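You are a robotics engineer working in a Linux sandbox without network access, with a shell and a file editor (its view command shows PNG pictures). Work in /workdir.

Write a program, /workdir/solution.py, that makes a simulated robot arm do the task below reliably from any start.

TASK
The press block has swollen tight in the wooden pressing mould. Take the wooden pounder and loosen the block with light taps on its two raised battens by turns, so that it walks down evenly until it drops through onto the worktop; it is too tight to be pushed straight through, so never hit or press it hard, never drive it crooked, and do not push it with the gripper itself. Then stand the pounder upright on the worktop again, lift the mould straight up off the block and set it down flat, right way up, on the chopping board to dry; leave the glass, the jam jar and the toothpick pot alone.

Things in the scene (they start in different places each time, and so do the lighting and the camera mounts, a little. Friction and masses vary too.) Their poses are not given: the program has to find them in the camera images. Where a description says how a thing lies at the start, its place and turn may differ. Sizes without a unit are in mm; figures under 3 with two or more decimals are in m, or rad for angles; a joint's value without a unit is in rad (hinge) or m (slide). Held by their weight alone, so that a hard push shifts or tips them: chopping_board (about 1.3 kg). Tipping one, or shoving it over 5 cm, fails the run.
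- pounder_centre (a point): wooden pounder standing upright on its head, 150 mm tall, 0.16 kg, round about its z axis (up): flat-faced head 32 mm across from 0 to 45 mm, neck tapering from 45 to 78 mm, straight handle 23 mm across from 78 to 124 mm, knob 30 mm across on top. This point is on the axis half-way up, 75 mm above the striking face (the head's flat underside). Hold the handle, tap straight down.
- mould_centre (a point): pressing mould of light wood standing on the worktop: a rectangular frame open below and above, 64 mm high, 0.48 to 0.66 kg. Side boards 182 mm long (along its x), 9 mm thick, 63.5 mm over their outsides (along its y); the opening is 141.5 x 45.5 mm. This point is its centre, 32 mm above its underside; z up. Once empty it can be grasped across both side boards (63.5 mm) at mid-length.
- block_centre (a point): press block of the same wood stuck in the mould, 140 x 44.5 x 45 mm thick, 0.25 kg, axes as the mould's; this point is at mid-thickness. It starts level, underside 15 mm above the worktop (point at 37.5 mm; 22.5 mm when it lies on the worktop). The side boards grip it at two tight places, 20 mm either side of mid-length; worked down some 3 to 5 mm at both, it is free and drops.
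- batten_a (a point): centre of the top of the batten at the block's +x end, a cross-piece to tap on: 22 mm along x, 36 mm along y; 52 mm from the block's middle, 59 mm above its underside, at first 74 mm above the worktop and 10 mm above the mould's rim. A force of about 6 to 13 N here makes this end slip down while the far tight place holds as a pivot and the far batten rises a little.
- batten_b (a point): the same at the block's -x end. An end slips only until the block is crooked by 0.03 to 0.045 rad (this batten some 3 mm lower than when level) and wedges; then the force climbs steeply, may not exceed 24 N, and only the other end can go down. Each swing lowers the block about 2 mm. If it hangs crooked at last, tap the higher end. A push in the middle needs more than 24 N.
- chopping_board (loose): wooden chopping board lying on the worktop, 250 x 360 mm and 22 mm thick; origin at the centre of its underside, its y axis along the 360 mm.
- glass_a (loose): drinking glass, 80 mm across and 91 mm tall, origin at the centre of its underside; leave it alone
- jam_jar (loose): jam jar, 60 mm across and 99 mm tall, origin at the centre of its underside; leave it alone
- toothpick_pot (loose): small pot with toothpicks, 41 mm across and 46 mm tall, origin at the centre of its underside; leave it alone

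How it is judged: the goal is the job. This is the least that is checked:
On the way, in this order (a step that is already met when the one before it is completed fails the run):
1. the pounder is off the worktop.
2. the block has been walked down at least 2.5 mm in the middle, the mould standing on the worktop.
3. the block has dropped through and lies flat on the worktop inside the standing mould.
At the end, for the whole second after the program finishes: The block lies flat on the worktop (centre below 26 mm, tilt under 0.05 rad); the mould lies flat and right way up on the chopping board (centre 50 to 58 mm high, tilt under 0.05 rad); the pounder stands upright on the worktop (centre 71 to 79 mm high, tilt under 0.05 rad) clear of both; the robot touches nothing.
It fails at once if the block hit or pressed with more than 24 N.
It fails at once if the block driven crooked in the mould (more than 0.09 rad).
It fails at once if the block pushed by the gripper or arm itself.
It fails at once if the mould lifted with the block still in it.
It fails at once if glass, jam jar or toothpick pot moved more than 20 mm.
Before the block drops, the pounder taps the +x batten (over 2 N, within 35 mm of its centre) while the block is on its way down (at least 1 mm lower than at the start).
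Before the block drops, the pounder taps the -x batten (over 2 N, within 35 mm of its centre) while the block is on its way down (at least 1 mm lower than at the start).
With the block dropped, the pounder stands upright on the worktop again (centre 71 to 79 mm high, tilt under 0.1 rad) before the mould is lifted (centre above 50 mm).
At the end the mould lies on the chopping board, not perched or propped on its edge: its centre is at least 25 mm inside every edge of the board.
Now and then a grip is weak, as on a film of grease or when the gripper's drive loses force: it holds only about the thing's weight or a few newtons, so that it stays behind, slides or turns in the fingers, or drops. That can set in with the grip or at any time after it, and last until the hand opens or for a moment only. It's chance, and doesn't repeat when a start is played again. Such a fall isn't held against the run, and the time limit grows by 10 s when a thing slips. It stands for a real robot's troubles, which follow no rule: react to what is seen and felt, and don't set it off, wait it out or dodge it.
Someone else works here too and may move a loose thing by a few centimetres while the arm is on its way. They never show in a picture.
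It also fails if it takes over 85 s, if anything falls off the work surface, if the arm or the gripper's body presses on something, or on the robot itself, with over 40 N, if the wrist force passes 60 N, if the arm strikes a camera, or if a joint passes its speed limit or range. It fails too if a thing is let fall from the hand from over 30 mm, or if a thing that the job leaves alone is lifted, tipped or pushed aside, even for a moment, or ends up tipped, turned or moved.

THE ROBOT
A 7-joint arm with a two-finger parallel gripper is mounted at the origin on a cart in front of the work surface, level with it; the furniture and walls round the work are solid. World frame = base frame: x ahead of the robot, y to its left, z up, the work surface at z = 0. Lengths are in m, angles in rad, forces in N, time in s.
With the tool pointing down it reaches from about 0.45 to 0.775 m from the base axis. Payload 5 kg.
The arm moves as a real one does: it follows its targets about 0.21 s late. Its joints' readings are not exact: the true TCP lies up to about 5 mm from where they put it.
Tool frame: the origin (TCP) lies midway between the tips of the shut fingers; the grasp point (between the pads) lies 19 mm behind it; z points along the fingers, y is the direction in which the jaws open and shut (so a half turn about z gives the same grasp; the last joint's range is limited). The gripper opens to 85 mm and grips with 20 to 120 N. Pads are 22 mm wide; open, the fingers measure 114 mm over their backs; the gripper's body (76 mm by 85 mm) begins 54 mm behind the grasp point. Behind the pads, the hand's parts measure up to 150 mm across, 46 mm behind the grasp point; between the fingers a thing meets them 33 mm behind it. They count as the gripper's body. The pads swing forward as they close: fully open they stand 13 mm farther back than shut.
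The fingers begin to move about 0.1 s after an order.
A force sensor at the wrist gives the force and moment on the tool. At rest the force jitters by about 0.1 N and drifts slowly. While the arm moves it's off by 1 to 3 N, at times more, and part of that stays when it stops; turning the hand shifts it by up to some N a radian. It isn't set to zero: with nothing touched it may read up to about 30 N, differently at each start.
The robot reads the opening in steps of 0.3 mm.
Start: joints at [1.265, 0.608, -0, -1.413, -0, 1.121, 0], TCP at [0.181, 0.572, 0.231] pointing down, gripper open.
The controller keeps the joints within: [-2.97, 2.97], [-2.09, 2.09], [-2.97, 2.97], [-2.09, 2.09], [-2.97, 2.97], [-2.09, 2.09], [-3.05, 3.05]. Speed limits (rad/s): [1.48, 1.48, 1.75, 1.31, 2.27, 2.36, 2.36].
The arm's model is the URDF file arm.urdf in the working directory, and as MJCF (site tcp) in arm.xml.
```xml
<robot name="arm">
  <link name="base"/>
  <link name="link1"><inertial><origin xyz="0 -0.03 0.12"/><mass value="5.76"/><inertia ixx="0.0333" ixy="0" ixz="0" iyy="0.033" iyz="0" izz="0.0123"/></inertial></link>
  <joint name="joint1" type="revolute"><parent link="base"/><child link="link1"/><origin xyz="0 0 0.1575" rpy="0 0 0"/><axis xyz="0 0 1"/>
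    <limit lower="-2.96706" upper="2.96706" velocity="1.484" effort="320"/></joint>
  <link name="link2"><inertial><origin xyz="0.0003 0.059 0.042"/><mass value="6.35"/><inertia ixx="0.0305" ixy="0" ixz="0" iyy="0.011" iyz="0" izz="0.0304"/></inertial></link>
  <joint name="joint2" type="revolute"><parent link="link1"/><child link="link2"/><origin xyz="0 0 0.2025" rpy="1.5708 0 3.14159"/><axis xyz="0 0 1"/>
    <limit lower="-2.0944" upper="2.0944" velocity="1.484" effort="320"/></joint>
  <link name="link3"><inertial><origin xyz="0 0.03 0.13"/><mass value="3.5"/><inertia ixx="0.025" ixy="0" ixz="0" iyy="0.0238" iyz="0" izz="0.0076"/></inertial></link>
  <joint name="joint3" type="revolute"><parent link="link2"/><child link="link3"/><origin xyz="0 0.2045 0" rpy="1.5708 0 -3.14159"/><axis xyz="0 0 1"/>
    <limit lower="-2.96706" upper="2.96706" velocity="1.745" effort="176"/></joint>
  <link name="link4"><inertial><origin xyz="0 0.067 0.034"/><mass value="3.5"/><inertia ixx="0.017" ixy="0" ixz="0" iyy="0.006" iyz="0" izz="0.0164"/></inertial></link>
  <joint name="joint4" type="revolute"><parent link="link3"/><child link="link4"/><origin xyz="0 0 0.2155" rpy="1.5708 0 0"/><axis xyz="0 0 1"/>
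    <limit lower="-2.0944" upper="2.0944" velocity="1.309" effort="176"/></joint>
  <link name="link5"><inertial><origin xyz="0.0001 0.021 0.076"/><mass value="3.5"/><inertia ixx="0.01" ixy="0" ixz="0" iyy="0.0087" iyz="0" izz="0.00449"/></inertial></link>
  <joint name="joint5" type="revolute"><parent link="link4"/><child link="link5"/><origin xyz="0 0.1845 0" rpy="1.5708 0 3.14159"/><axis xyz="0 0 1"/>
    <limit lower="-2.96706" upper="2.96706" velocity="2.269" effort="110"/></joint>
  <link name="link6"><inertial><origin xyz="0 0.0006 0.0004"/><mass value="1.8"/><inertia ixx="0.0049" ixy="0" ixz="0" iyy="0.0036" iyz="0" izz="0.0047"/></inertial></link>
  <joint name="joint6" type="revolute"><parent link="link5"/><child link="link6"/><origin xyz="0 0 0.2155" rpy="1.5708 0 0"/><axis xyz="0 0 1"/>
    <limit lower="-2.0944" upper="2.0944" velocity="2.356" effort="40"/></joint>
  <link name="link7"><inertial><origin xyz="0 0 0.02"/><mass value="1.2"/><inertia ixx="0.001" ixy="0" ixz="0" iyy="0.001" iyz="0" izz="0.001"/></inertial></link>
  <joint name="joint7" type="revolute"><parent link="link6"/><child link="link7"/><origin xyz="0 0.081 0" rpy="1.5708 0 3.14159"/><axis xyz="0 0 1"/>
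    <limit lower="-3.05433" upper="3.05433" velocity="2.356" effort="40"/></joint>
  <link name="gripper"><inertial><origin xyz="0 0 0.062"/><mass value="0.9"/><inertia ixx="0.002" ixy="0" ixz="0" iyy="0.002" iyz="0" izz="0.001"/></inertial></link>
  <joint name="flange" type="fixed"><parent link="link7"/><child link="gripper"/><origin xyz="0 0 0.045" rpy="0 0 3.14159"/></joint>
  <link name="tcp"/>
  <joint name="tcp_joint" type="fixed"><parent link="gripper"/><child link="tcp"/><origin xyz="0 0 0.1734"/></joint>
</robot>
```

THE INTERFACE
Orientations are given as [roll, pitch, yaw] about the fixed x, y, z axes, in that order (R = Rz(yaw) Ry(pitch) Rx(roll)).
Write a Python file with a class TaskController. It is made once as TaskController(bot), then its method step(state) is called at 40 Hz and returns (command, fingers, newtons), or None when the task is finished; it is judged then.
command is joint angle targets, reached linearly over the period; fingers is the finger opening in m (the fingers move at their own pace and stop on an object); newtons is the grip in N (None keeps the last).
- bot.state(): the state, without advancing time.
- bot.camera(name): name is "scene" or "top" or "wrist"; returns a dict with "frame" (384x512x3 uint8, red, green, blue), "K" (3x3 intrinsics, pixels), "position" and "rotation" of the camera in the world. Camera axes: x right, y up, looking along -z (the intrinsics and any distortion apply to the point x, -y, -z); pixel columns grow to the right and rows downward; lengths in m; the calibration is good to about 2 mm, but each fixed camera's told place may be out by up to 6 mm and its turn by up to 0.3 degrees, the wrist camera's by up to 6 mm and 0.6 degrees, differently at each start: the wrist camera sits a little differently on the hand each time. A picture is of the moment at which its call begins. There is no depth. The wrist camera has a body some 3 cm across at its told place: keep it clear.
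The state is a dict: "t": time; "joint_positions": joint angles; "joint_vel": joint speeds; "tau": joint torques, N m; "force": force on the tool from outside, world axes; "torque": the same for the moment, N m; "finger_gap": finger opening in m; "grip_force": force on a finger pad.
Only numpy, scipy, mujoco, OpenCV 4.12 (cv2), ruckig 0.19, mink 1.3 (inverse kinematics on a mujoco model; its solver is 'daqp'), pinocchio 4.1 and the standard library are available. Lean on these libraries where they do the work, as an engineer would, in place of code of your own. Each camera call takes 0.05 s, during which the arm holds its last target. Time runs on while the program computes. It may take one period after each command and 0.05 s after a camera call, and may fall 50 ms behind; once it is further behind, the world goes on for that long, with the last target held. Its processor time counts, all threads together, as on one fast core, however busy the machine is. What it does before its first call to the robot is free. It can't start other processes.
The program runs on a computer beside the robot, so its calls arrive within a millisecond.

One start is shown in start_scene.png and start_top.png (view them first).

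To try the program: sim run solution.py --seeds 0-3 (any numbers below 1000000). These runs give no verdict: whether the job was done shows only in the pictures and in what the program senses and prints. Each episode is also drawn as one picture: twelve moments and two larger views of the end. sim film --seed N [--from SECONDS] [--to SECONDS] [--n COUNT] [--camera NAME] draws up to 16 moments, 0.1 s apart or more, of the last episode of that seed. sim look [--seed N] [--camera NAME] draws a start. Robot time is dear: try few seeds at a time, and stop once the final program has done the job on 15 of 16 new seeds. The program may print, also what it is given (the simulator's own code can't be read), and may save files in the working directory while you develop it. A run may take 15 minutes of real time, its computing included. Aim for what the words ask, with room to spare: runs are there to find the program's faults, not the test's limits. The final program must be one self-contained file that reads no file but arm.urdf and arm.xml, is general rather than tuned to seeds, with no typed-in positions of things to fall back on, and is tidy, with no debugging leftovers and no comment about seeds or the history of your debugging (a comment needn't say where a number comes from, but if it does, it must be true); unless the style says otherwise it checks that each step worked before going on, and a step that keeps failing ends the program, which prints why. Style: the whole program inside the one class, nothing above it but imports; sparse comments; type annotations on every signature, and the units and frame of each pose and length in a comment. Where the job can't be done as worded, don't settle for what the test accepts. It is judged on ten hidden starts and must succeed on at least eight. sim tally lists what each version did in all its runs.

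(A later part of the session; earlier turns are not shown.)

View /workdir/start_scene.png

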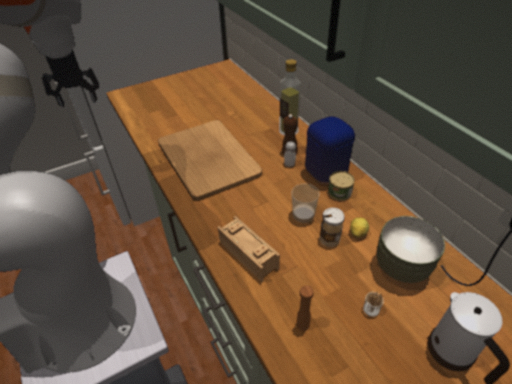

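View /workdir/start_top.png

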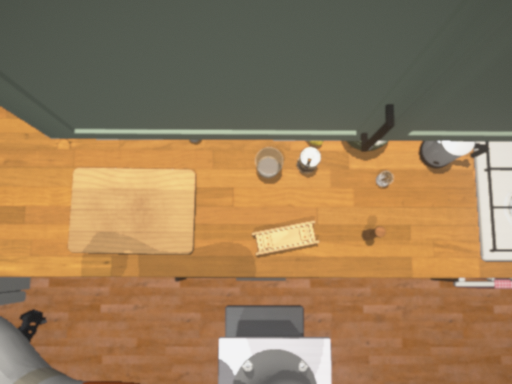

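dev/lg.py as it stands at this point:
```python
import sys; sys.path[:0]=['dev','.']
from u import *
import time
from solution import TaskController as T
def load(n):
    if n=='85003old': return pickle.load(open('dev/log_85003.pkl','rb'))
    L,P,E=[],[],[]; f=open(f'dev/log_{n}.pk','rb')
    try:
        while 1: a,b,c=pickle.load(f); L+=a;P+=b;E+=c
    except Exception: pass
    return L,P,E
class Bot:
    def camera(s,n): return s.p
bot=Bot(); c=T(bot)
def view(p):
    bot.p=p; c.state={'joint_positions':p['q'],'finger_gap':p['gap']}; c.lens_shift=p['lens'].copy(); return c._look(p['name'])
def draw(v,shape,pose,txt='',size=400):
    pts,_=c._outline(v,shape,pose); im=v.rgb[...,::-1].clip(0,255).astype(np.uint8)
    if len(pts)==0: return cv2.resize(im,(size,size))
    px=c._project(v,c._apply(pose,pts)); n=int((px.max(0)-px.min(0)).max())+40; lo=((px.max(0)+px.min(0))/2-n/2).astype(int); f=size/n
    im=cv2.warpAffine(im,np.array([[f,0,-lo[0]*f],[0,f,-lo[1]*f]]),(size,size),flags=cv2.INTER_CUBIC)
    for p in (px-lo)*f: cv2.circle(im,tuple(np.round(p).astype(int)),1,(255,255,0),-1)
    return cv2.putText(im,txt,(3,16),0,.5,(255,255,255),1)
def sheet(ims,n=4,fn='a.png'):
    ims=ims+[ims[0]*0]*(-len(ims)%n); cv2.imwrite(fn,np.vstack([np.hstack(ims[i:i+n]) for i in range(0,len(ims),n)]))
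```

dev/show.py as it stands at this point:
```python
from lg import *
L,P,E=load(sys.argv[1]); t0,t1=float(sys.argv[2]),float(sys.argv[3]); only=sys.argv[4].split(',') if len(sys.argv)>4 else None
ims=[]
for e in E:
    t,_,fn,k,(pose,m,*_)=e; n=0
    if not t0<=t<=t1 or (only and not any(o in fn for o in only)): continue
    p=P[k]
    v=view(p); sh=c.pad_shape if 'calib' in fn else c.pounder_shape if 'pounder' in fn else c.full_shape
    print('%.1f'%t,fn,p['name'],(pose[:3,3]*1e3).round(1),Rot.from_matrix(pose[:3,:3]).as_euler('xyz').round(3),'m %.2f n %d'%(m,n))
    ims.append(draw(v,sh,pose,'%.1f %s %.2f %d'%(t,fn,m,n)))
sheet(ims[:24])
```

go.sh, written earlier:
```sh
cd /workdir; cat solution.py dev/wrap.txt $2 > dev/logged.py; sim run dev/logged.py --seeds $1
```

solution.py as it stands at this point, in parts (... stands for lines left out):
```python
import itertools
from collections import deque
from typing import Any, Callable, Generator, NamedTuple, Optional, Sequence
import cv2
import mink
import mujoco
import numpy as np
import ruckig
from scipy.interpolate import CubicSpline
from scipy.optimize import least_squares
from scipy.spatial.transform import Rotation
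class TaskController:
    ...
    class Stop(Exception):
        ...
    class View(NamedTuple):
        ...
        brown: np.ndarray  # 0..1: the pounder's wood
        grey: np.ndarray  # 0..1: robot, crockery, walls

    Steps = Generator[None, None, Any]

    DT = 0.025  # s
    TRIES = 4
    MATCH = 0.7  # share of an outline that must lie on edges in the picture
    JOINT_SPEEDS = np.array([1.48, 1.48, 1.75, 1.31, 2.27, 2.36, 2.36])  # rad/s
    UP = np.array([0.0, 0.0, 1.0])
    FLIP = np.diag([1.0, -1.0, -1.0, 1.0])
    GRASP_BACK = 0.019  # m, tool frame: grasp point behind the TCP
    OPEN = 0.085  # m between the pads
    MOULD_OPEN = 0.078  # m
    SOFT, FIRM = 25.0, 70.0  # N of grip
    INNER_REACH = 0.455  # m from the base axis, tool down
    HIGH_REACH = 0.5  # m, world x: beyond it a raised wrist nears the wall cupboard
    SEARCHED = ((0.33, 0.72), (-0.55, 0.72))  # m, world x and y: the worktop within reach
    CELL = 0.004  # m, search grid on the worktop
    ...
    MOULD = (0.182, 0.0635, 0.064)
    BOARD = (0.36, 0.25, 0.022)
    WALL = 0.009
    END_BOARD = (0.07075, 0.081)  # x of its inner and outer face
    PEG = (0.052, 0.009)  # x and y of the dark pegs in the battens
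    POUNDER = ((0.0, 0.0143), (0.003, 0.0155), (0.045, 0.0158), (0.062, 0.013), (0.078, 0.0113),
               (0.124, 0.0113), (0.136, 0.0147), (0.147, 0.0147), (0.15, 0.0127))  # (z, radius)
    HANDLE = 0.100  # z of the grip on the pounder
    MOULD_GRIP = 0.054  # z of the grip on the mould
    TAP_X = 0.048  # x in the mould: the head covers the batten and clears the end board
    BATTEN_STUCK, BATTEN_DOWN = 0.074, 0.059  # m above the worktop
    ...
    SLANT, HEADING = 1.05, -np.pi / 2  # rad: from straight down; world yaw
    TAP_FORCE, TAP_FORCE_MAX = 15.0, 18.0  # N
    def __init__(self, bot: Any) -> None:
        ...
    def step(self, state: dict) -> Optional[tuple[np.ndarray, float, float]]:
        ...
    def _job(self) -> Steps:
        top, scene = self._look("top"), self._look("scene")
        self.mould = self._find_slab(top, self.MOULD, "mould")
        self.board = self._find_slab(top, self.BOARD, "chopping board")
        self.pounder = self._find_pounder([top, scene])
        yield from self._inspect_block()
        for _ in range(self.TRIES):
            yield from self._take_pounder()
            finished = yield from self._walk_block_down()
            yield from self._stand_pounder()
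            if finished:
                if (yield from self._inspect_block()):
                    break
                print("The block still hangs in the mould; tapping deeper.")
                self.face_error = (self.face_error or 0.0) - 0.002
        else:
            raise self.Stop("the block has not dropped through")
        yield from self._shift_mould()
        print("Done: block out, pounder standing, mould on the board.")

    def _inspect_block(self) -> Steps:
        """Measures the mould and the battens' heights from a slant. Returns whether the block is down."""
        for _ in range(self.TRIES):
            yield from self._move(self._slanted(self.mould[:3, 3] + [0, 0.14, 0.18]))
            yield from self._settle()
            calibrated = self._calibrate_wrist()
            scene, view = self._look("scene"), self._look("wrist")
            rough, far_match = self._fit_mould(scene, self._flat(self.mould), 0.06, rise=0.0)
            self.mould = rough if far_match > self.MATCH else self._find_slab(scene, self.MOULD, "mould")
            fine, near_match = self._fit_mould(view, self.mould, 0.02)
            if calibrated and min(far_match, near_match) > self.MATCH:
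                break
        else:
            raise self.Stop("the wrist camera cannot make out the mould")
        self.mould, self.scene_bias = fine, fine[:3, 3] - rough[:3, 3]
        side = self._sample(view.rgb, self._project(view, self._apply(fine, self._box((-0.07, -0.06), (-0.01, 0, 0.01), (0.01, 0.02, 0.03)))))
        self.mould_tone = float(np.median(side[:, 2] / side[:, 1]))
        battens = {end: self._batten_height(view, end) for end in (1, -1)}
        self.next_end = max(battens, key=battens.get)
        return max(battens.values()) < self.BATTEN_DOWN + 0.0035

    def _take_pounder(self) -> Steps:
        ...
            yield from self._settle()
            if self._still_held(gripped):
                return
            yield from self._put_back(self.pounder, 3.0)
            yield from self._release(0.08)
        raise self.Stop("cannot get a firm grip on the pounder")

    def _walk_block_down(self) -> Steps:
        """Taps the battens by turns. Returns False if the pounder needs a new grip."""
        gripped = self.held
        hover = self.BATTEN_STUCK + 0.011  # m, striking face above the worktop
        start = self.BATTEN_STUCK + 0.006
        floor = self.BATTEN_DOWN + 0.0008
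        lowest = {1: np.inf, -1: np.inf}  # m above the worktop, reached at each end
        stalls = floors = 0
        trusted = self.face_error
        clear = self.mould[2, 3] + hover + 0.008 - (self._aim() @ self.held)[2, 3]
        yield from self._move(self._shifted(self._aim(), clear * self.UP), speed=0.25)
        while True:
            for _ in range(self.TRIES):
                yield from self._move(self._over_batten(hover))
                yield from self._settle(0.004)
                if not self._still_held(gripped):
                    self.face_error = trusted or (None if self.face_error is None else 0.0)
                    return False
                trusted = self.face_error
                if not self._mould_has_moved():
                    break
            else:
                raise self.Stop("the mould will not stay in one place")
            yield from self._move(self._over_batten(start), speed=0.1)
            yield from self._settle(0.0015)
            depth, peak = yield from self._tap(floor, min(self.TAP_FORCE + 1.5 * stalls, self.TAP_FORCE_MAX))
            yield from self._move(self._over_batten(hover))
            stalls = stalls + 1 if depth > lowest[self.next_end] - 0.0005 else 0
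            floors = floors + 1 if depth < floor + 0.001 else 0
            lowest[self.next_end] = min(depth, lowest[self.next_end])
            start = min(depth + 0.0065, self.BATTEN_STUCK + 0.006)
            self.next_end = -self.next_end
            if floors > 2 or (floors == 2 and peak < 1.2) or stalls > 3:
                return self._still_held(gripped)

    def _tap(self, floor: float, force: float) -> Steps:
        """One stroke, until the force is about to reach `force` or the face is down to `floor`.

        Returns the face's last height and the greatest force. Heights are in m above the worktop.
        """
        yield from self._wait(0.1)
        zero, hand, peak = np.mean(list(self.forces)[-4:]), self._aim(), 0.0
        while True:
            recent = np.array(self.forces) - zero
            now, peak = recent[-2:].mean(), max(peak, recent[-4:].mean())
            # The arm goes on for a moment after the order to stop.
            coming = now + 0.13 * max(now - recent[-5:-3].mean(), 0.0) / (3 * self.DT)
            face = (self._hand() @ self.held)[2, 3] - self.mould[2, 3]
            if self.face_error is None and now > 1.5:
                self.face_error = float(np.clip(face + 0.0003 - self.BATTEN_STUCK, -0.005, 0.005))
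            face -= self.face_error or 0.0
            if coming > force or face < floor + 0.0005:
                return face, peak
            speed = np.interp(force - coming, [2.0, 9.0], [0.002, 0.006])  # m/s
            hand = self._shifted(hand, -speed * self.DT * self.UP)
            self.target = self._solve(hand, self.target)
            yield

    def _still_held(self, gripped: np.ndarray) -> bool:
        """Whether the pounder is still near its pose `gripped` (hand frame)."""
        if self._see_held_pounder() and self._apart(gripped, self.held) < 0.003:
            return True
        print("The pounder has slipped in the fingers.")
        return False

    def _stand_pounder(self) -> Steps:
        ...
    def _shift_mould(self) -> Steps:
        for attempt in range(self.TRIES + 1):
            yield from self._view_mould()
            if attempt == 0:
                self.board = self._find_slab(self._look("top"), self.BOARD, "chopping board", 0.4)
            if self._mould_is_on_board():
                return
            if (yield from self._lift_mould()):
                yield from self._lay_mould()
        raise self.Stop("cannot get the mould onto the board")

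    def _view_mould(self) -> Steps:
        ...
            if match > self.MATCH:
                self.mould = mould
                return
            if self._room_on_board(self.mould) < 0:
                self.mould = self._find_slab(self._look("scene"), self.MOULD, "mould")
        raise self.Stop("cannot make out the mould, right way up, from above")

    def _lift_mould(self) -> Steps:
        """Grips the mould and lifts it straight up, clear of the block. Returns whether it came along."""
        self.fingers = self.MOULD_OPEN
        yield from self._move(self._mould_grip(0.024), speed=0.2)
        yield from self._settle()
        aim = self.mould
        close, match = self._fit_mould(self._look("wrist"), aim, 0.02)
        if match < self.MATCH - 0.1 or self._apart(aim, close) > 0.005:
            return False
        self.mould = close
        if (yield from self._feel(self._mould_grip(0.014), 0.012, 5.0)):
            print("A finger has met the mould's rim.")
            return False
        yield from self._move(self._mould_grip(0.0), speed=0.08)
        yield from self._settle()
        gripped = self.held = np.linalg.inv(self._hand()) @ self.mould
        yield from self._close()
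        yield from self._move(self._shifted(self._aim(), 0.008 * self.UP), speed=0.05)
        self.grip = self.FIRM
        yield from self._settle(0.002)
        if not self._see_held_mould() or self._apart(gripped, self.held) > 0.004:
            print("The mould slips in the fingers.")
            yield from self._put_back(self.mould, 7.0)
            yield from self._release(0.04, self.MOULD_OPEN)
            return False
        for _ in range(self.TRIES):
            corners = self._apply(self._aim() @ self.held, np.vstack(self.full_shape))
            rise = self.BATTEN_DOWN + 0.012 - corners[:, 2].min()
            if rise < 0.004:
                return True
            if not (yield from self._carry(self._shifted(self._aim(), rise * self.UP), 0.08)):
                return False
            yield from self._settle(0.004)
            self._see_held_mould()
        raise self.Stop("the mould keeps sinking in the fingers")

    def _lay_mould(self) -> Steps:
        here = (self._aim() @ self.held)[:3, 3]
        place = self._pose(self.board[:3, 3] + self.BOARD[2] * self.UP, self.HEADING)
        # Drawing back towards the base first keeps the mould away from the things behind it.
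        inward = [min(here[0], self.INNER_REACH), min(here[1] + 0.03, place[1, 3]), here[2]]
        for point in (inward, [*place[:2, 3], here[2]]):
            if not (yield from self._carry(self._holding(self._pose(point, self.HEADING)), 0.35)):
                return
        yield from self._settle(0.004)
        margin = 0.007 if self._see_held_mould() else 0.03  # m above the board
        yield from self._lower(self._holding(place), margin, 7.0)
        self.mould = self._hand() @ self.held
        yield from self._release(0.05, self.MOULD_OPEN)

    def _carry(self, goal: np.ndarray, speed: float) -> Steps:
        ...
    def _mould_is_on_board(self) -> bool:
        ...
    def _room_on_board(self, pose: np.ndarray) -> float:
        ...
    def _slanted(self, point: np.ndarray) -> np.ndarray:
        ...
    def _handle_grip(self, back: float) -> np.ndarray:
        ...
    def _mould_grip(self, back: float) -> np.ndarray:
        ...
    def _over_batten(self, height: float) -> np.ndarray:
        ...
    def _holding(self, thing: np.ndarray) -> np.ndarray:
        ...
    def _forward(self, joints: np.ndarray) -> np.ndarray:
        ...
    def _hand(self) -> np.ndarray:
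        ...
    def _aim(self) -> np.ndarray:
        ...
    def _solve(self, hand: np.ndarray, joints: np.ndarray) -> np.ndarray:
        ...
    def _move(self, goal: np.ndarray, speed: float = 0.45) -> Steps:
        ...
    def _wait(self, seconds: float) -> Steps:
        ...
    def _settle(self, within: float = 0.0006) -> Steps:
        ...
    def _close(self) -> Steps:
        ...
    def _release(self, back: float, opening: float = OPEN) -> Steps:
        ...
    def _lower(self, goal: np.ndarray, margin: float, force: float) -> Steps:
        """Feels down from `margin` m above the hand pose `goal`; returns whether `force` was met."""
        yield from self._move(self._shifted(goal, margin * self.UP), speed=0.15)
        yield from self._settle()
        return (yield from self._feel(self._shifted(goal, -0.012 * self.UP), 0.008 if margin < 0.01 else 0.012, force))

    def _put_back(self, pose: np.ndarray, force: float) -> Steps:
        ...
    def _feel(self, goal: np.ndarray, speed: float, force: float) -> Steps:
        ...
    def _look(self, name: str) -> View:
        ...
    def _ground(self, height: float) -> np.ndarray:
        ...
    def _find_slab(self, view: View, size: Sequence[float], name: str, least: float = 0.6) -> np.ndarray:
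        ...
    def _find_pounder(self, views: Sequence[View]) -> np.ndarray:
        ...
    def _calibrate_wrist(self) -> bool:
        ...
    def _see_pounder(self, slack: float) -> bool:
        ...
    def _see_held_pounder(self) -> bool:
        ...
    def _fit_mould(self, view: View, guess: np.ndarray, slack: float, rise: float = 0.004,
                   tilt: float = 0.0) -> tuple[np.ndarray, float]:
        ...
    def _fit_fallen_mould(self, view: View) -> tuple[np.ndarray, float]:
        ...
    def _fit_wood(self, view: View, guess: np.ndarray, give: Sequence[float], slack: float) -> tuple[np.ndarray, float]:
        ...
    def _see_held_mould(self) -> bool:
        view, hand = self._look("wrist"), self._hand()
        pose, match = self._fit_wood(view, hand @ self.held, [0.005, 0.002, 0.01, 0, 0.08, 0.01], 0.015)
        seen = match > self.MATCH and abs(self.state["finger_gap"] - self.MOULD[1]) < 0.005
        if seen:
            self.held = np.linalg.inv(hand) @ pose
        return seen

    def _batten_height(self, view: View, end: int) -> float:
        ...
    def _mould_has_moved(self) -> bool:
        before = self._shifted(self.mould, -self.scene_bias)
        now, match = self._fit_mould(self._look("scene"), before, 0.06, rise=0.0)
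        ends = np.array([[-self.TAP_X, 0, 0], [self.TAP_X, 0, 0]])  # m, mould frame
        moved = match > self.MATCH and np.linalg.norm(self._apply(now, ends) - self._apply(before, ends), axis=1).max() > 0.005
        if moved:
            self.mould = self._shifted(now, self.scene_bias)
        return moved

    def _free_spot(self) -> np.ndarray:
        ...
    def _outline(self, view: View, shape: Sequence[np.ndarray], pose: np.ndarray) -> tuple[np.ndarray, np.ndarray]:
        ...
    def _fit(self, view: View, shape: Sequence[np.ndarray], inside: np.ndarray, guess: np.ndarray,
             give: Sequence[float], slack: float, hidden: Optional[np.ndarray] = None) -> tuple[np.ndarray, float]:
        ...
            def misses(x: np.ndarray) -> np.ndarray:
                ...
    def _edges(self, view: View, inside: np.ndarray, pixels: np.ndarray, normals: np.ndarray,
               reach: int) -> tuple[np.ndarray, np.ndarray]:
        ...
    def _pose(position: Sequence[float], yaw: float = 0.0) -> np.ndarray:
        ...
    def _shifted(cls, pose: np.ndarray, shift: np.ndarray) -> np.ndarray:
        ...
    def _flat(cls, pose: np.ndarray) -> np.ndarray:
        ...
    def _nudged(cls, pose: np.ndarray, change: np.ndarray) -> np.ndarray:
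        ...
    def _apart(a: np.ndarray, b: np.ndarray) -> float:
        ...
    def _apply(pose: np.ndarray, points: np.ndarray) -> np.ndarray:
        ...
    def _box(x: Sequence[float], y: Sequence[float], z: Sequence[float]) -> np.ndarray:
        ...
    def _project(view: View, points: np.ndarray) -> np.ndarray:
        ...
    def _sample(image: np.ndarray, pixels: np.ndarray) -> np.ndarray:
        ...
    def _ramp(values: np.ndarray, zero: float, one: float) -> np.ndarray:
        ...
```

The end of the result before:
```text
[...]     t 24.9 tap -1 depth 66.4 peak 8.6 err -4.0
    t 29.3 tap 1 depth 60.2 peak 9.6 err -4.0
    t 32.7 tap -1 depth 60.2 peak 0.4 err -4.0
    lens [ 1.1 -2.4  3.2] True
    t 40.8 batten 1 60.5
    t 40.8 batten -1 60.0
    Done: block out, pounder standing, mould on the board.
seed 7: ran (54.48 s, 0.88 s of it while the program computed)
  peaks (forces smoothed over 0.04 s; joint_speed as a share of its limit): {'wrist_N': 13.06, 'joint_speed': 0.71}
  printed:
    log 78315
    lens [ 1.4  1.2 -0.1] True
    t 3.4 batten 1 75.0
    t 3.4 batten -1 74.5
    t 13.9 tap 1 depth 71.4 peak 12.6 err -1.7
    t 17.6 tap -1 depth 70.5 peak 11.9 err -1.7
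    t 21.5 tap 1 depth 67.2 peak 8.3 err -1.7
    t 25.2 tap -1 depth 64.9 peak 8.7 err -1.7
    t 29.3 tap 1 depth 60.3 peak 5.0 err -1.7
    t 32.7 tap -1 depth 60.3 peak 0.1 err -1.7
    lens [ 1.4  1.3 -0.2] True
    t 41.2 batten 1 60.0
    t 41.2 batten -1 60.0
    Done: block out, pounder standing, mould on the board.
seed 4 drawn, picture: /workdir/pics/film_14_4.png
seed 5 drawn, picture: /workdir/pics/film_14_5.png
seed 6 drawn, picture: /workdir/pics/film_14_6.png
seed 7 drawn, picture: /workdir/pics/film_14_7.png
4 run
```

```bash
cd /workdir && python3 - <<'E'
import sys; sys.path[:0]=['dev']
from lg import *
cv2.imwrite('a.png',np.vstack([cv2.imread(f'pics/film_14_{i}.png')[675:] for i in (4,5,6,7)]))
ims=[]
for n in ('79827','25864','16428','78315'):
    L,P,E=load(n); print(n)
    d={}
    for e in E: d.setdefault((e[2],P[e[3]]['name']),[]).append(e[4])
    for k,v in d.items(): print('  ',k,np.round([x[1] for x in v],2))
    print('  wrist mould',[(x[0][:3,3]*1e3).round(1) for x in d['_fit_mould','wrist']]); print('  pounder',[(x[0][:3,3]*1e3).round(1) for x in d['_see_pounder','wrist']])
    print('  scene spread',np.ptp([x[0][:2,3] for x in d['_fit_mould','scene']],axis=0)*1e3, 'q max',np.abs([l['joint_positions'] for l in L]).max(0).round(2))
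    g=lambda k:np.array([l[k] for l in L]); F=g('force')-L[0]['force']; ims.append(plot([(g('t'),F[:,i]) for i in range(3)],h=250,yl=(-8,22)))
cv2.imwrite('b.png',np.vstack(ims))
E
```

View /workdir/a.png

View /workdir/b.png

```text
79827
   ('_calibrate_wrist', 'wrist') [0.57 0.56]
   ('_fit_mould', 'scene') [0.93 0.93 0.88 0.93 0.89 0.93 0.9  0.94]
   ('_fit_mould', 'wrist') [0.97 0.96 0.94 0.82 0.78]
   ('_see_pounder', 'wrist') [1. 1. 1.]
   ('_see_held_pounder', 'wrist') [0.69 0.68 0.68 0.7  0.68 0.68 0.68 0.68 0.68 0.68]
   ('_see_held_mould', 'wrist') [0.8  0.69 0.65]
  wrist mould [array([488.6, -23.2,   1. ]), array([488.7, -23.2,   0.7]), array([490.2, -23.4,   1. ]), array([490.1, -23.9,   0.6]), array([465.8, 405.7,  22.4])]
  pounder [array([ 553.3, -261.3,   -3.1]), array([ 553.1, -259.9,   -1.5]), array([ 553.7, -259.5,   -2.9])]
  scene spread [0.3911 0.8617] q max [1.27 1.01 0.   1.96 1.32 1.56 2.65]
25864
   ('_calibrate_wrist', 'wrist') [0.63 0.63]
   ('_fit_mould', 'scene') [0.96 0.98 0.92 0.95 0.92 0.94 0.91 0.94 0.96]
   ('_fit_mould', 'wrist') [0.95 0.96 0.94 0.93 0.76]
   ('_see_pounder', 'wrist') [0.98 0.93 0.98]
   ('_see_held_pounder', 'wrist') [0.67 0.66 0.69 0.68 0.66 0.68 0.68 0.65 0.69 0.72 0.69]
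   ('_see_held_mould', 'wrist') [0.91 0.89 0.68]
  wrist mould [array([522.7,  21.3,  -0.8]), array([522.6,  21.2,  -0.9]), array([522.6,  22.6,   2.1]), array([522.8,  22.3,   1.9]), array([509.4, 421.8,  23.5])]
  pounder [array([ 435.8, -247. ,   -3.7]), array([ 435.8, -244.7,   -1.6]), array([ 433.8, -248.8,   -3.6])]
  scene spread [0.9172 1.5714] q max [1.27 1.02 0.   2.02 1.43 1.65 2.83]
16428
   ('_calibrate_wrist', 'wrist') [0.69 0.7 ]
   ('_fit_mould', 'scene') [0.95 0.83 0.89 0.83 0.89 0.85 0.88 0.96]
   ('_fit_mould', 'wrist') [0.96 0.96 0.94 0.94 0.78]
   ('_see_pounder', 'wrist') [0.99 0.93 0.99]
   ('_see_held_pounder', 'wrist') [0.7  0.76 0.76 0.74 0.75 0.74 0.75 0.74 0.75 0.75]
   ('_see_held_mould', 'wrist') [0.9  0.91 0.72]
  wrist mould [array([446.7,  39.5,   1.7]), array([446.9,  38.8,   0.6]), array([447.6,  38.4,   1.5]), array([447.6,  37.9,   1.3]), array([469.8, 410. ,  22.6])]
  pounder [array([ 482.7, -301.7,   -3.1]), array([ 482.5, -300.9,   -1.8]), array([ 481.8, -302.9,   -2.9])]
  scene spread [0.1344 0.7156] q max [1.27 0.94 0.   1.98 1.47 1.63 2.71]
78315
   ('_calibrate_wrist', 'wrist') [0.7  0.69]
   ('_fit_mould', 'scene') [0.88 0.77 0.79 0.77 0.82 0.74 0.79 0.9 ]
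   ('_fit_mould', 'wrist') [0.96 0.96 0.94 0.94 0.81]
   ('_see_pounder', 'wrist') [1.   0.99 0.99]
   ('_see_held_pounder', 'wrist') [0.74 0.73 0.73 0.74 0.74 0.73 0.74 0.74 0.74 0.74]
   ('_see_held_mould', 'wrist') [0.92 0.92 0.7 ]
  wrist mould [array([448.5, 101.1,  -0.3]), array([448.5, 101.2,  -0.3]), array([449.9, 100.6,   1.6]), array([450.1,  99.9,   1.3]), array([461.8, 437.7,  23.8])]
  pounder [array([ 518.9, -303.4,   -2. ]), array([ 519.4, -303.4,   -1.2]), array([ 517.1, -302.3,   -2.2])]
  scene spread [0.5648 1.4509] q max [1.28 1.03 0.   1.95 1.42 1.73 2.68]
```

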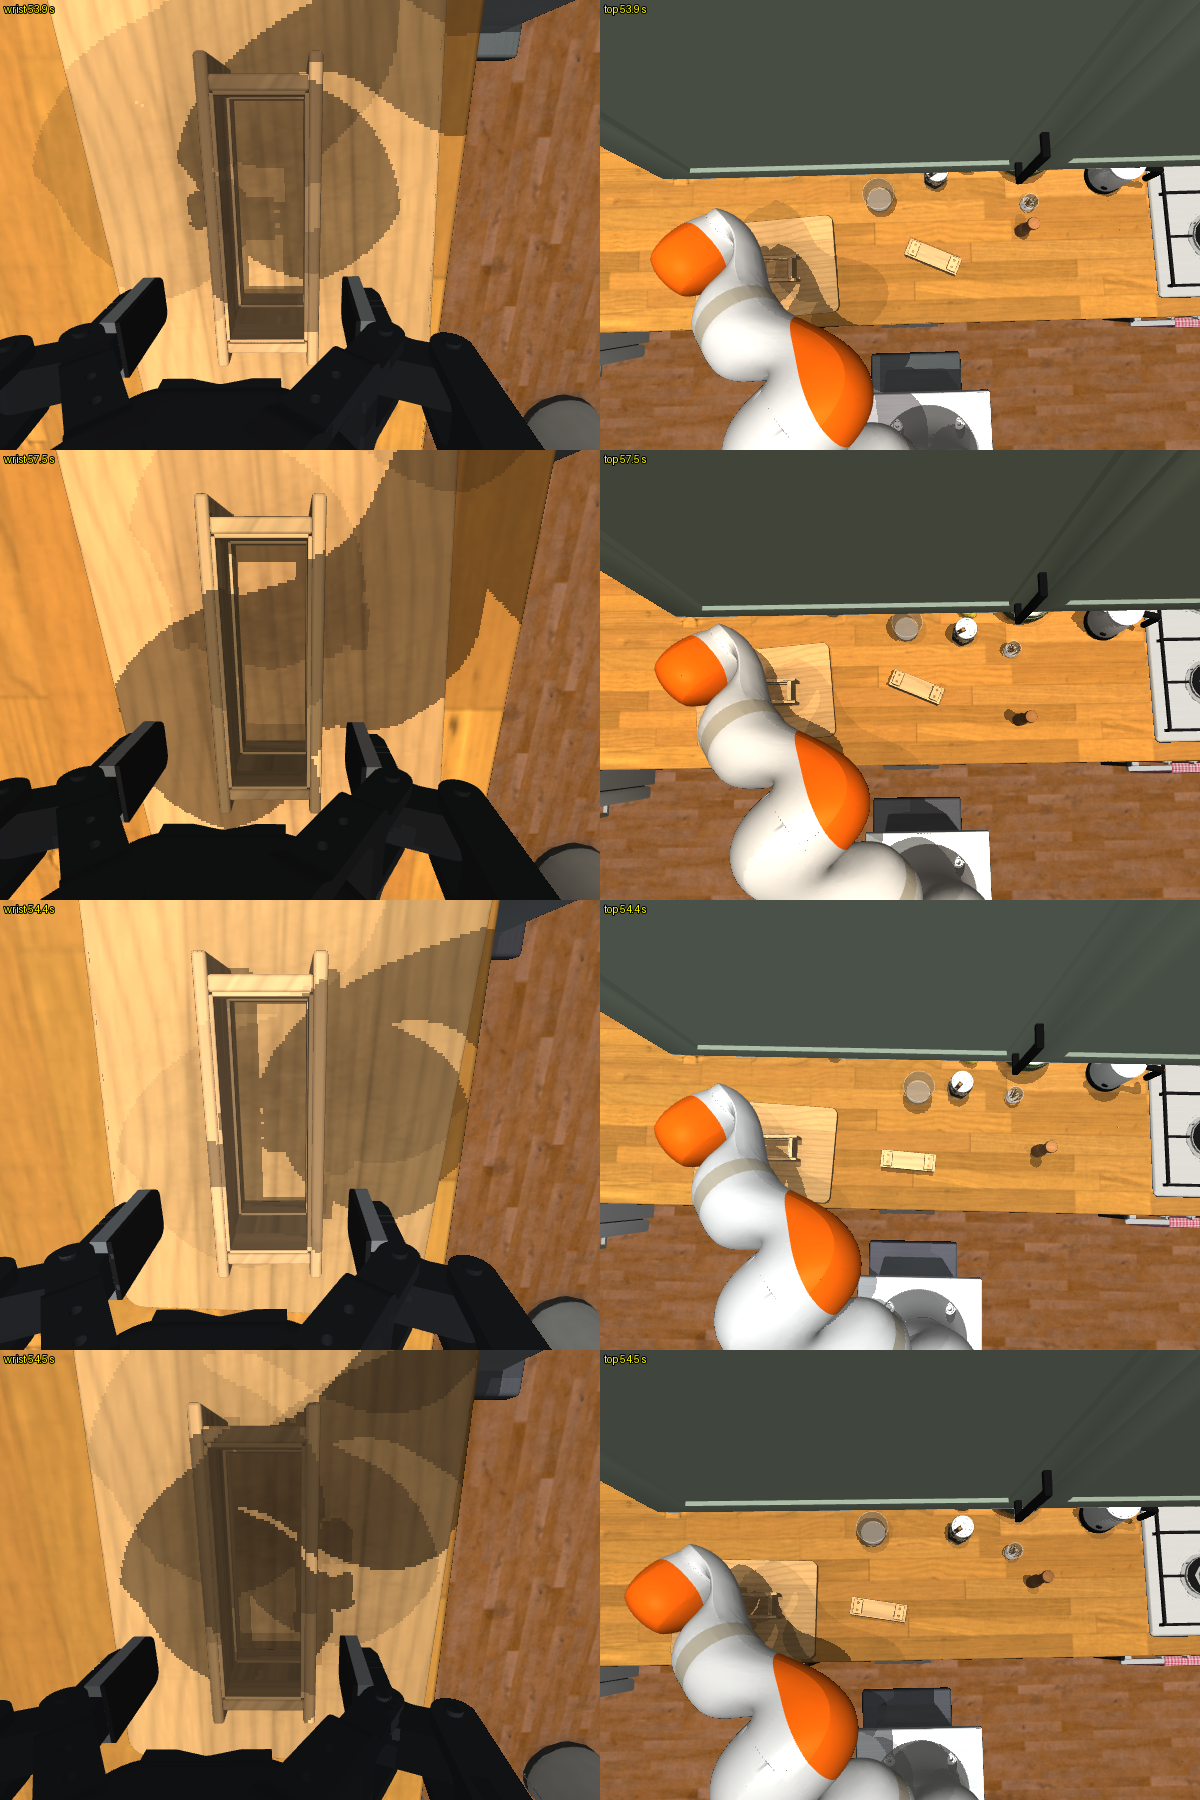

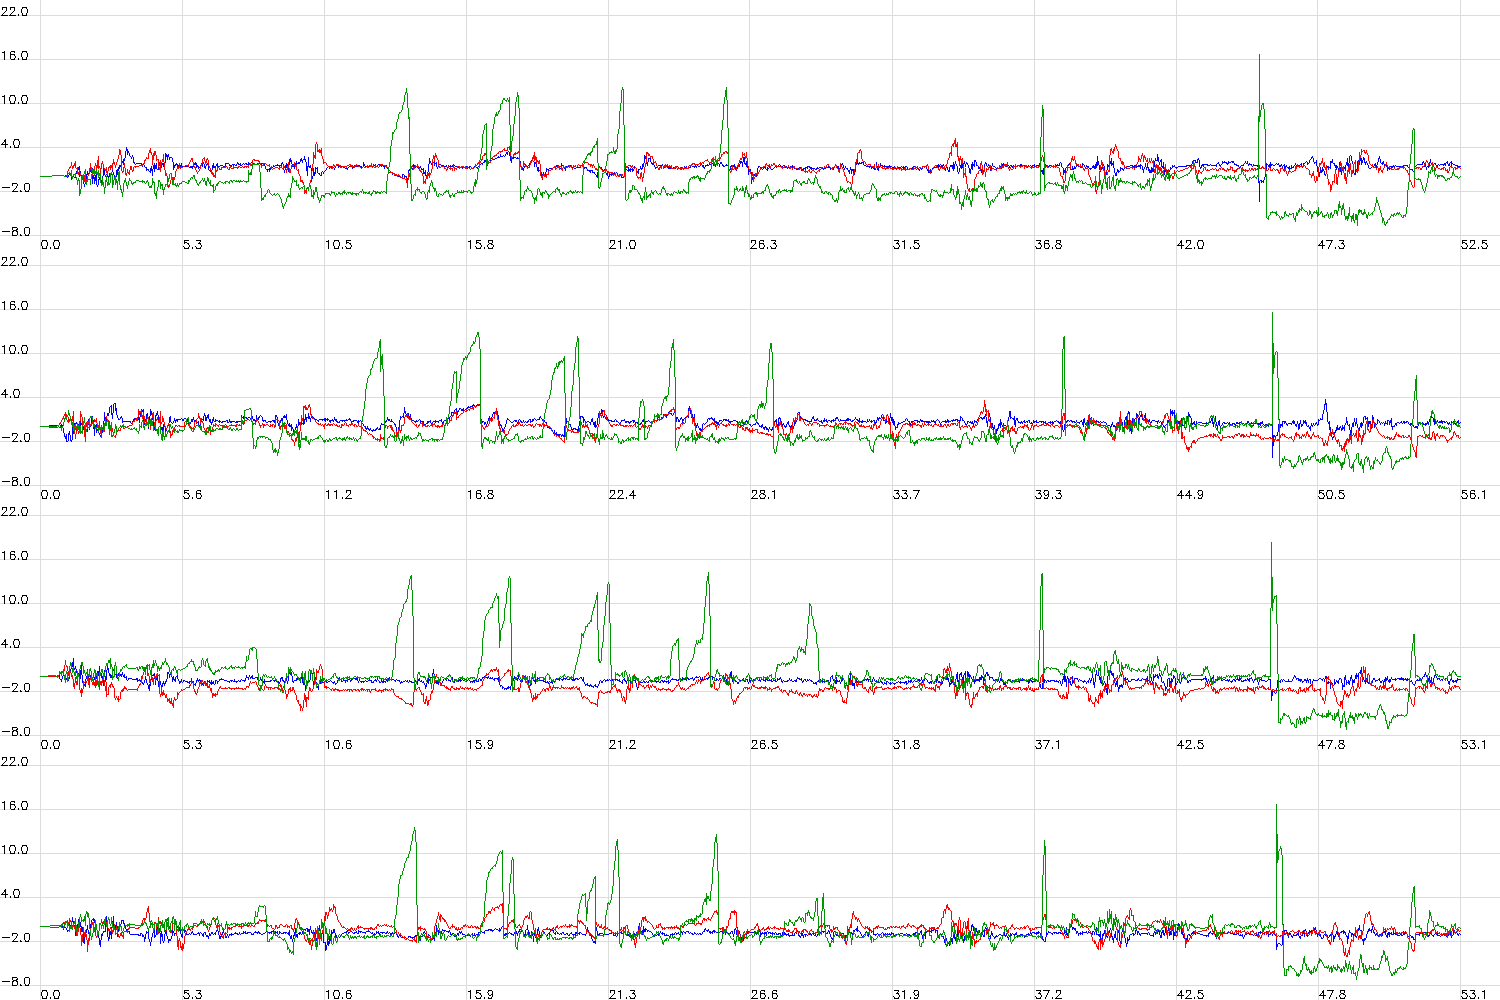

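```bash
cd /workdir && python3 - <<'E'
import sys; sys.path[:0]=['dev']
from lg import *
for n in ('79827','25864','16428','78315','11575'):
    L,P,E=load(n); h=np.array([(np.linalg.inv(c._forward(P[e[3]]['q']))@e[4][0])[:3,3] for e in E if e[2]=='_see_held_pounder']); print(n,(np.linalg.norm(h-h[1],axis=1)*1e3).round(2))
s=open('solution.py').read()
def between(a,b,new):
    global s
    i=s.index(a); j=s.index(b,i); s=s[:i]+new+s[j:]
def rep(a,b):
    global s
    assert a in s,a
    s=s.replace(a,b)
rep("        trusted = self.face_error\n        clear","        clear")
rep("                    self.face_error = trusted or (None if self.face_error is None else 0.0)\n","")
rep("                trusted = self.face_error\n","")
rep("-0.005, 0.005))","-0.008, 0.002))")
rep("hover = self.BATTEN_STUCK + 0.011","hover = self.BATTEN_STUCK + 0.015")
rep("hover + 0.008 -","hover + 0.004 -")
rep("self._apart(gripped, self.held) < 0.003","self._apart(gripped, self.held) < 0.002")
rep("rough if far_match > self.MATCH else","rough if far_match > self.FAIR_MATCH else")
rep("if calibrated and min(far_match, near_match) > self.MATCH:","if calibrated and far_match > self.FAIR_MATCH and near_match > self.MATCH:")
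rep("moved = match > self.MATCH and","moved = match > self.FAIR_MATCH and")
rep("seen = match > self.MATCH and abs(self.state","seen = match > self.FAIR_MATCH and abs(self.state")
rep("match < self.MATCH - 0.1","match < self.FAIR_MATCH")
rep("    MATCH = 0.7  # share of an outline that must lie on edges in the picture\n","    MATCH, FAIR_MATCH = 0.7, 0.55  # share of an outline that must lie on edges in the picture\n")
rep("0.008 if margin < 0.01 else 0.012","0.007 if margin < 0.01 else 0.012")
rep('''        # Drawing back''','''        place[0, 3] -= np.clip(place[0, 3] - self.HIGH_REACH, 0.0, 0.035)
        # Drawing back''')
open('solution.py','w').write(s)
E
python3 dev/show.py 79827 43 49
cat > dev/inj.txt <<'E'

_W=TaskController
class TaskController(_W):
    """Fault injection, chosen by the start: shifts the belief about the mould, then lets go of it once."""
    done=0; until=0; shifted=0
    def step(s,st):
        r=super().step(st)
        if r is None: return r
        w=s.where(); p=s._hand()[:3,3]
        mode={'79827':'block','25864':'edge','16428':'lift','78315':'gap'}.get(s.name,'block')
        if not s.shifted and '_walk_block_down' in w:
            s.shifted=1; s.mould=s.mould@s._pose([.022,-.02,0],.15); print('belief shifted')
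        if not s.done:
            hit={'lift':'_lift_mould' in w and '_carry' in w and p[2]>.078,
                 'block':'_lay_mould' in w and np.linalg.norm(p[:2]-s.mould[:2,3])>.015,
                 'gap':'_lay_mould' in w and p[1]>s.mould[1,3]+.10,
                 'edge':'_lay_mould' in w and p[1]>s.board[1,3]-.23}[mode]
            if hit: s.done=1; s.until=st['t']+.3; print('let go',mode,st['t'])
        return (r[0],.068,r[2]) if st['t']<s.until else r
E
bash dev/go.sh 4-7 dev/inj.txt | grep -v -e lens -e batten
```

View /workdir/a.png

```text
79827 [0.16 0.   0.04 0.05 0.08 0.14 0.09 0.13 0.04 0.08]
25864 [0.25 0.   0.05 0.22 0.05 0.22 0.09 0.29 0.08 0.43 0.11]
16428 [0.15 0.   0.07 0.12 0.1  0.23 0.15 0.24 0.09 0.07]
78315 [0.18 0.   0.25 0.12 0.3  0.19 0.2  0.31 0.37 0.11]
11575 [0.1  0.   0.04 0.33 0.04 0.37 0.09 0.36 0.54 0.06]
43.2 _fit_mould wrist [490.1 -23.9   0.6] [ 0.     0.    -1.985] m 0.82 n 0
45.6 _see_held_mould wrist [490.1 -23.5   6.5] [-0.     0.009 -1.982] m 0.80 n 0
46.8 _see_held_mould wrist [490.3 -23.1  68.1] [ 0.     0.015 -1.98 ] m 0.69 n 0
seed 4: ran (51.78 s, 0.6 s of it while the program computed)
  peaks (forces smoothed over 0.04 s; joint_speed as a share of its limit): {'wrist_N': 12.32, 'joint_speed': 0.72}
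  printed:
    log 79827
    belief shifted
    t 13.9 tap 1 depth 71.4 peak 12.4 err -2.9
    t 18.1 tap -1 depth 69.5 peak 13.3 err -2.9
    t 21.9 tap 1 depth 66.7 peak 8.0 err -2.9
    t 25.8 tap -1 depth 63.9 peak 8.7 err -2.9
    t 29.8 tap 1 depth 60.2 peak 1.8 err -2.9
    t 33.3 tap -1 depth 60.2 peak 0.1 err -2.9
    let go block 48.0083
    The mould has fallen from the fingers.
    Stopped at 50.4 s: the arm cannot reach [0.392 0.015 0.079]
seed 5: ran (78.77 s, 1.47 s of it while the program computed)
  peaks (forces smoothed over 0.04 s; joint_speed as a share of its limit): {'wrist_N': 13.26, 'joint_speed': 0.71}
  printed:
    log 25864
    The pounder has slipped in the fingers.
    belief shifted
    t 22.3 tap 1 depth 61.3 peak 12.0 err -0.8
    The pounder has slipped in the fingers.
    t 38.6 tap -1 depth 71.1 peak 11.2 err -0.8
    t 42.4 tap 1 depth 69.1 peak 11.1 err -0.8
    t 46.3 tap -1 depth 66.8 peak 8.9 err -0.8
    t 50.2 tap 1 depth 63.9 peak 8.4 err -0.8
    t 54.2 tap -1 depth 60.3 peak 2.9 err -0.8
    t 57.7 tap 1 depth 60.2 peak 0.4 err -0.8
    let go edge 73.7167
    The mould has fallen from the fingers.
    Stopped at 77.1 s: cannot make out the mould, right way up, from above
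seed 6: ran (65.08 s, 0.62 s of it while the program computed)
  peaks (forces smoothed over 0.04 s; joint_speed as a share of its limit): {'wrist_N': 12.92, 'joint_speed': 0.71}
  printed:
    log 16428
    belief shifted
    t 14.4 tap 1 depth 71.5 peak 11.9 err -4.0
    t 18.1 tap -1 depth 70.7 peak 11.3 err -4.0
    t 21.9 tap 1 depth 69.2 peak 10.8 err -4.0
    t 25.7 tap -1 depth 66.4 peak 9.0 err -4.0
    t 29.7 tap 1 depth 63.3 peak 9.4 err -4.0
    t 33.5 tap -1 depth 60.3 peak 1.8 err -4.0
    t 37.0 tap 1 depth 60.2 peak 0.5 err -4.0
    let go lift 51.175
    The mould has fallen from the fingers.
    Done: block out, pounder standing, mould on the board.
seed 7: ran (58.19 s, 1.37 s of it while the program computed)
  peaks (forces smoothed over 0.04 s; joint_speed as a share of its limit): {'wrist_N': 12.38, 'joint_speed': 0.71}
  printed:
    log 78315
    belief shifted
    t 14.4 tap 1 depth 71.4 peak 12.3 err -1.5
    t 17.7 tap -1 depth 71.8 peak 9.2 err -1.5
    t 21.8 tap 1 depth 69.1 peak 10.9 err -1.5
    t 25.6 tap -1 depth 66.8 peak 9.0 err -1.5
    t 29.5 tap 1 depth 63.9 peak 7.6 err -1.5
    t 33.5 tap -1 depth 60.3 peak 2.6 err -1.5
    t 37.0 tap 1 depth 60.3 peak 0.2 err -1.5
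    let go gap 53.1917
    The mould has fallen from the fingers.
    Stopped at 56.6 s: cannot make out the mould, right way up, from above
seed 4 drawn, picture: /workdir/pics/film_18_4.png
seed 5 drawn, picture: /workdir/pics/film_18_5.png
seed 6 drawn, picture: /workdir/pics/film_18_6.png
seed 7 drawn, picture: /workdir/pics/film_18_7.png
4 run
```

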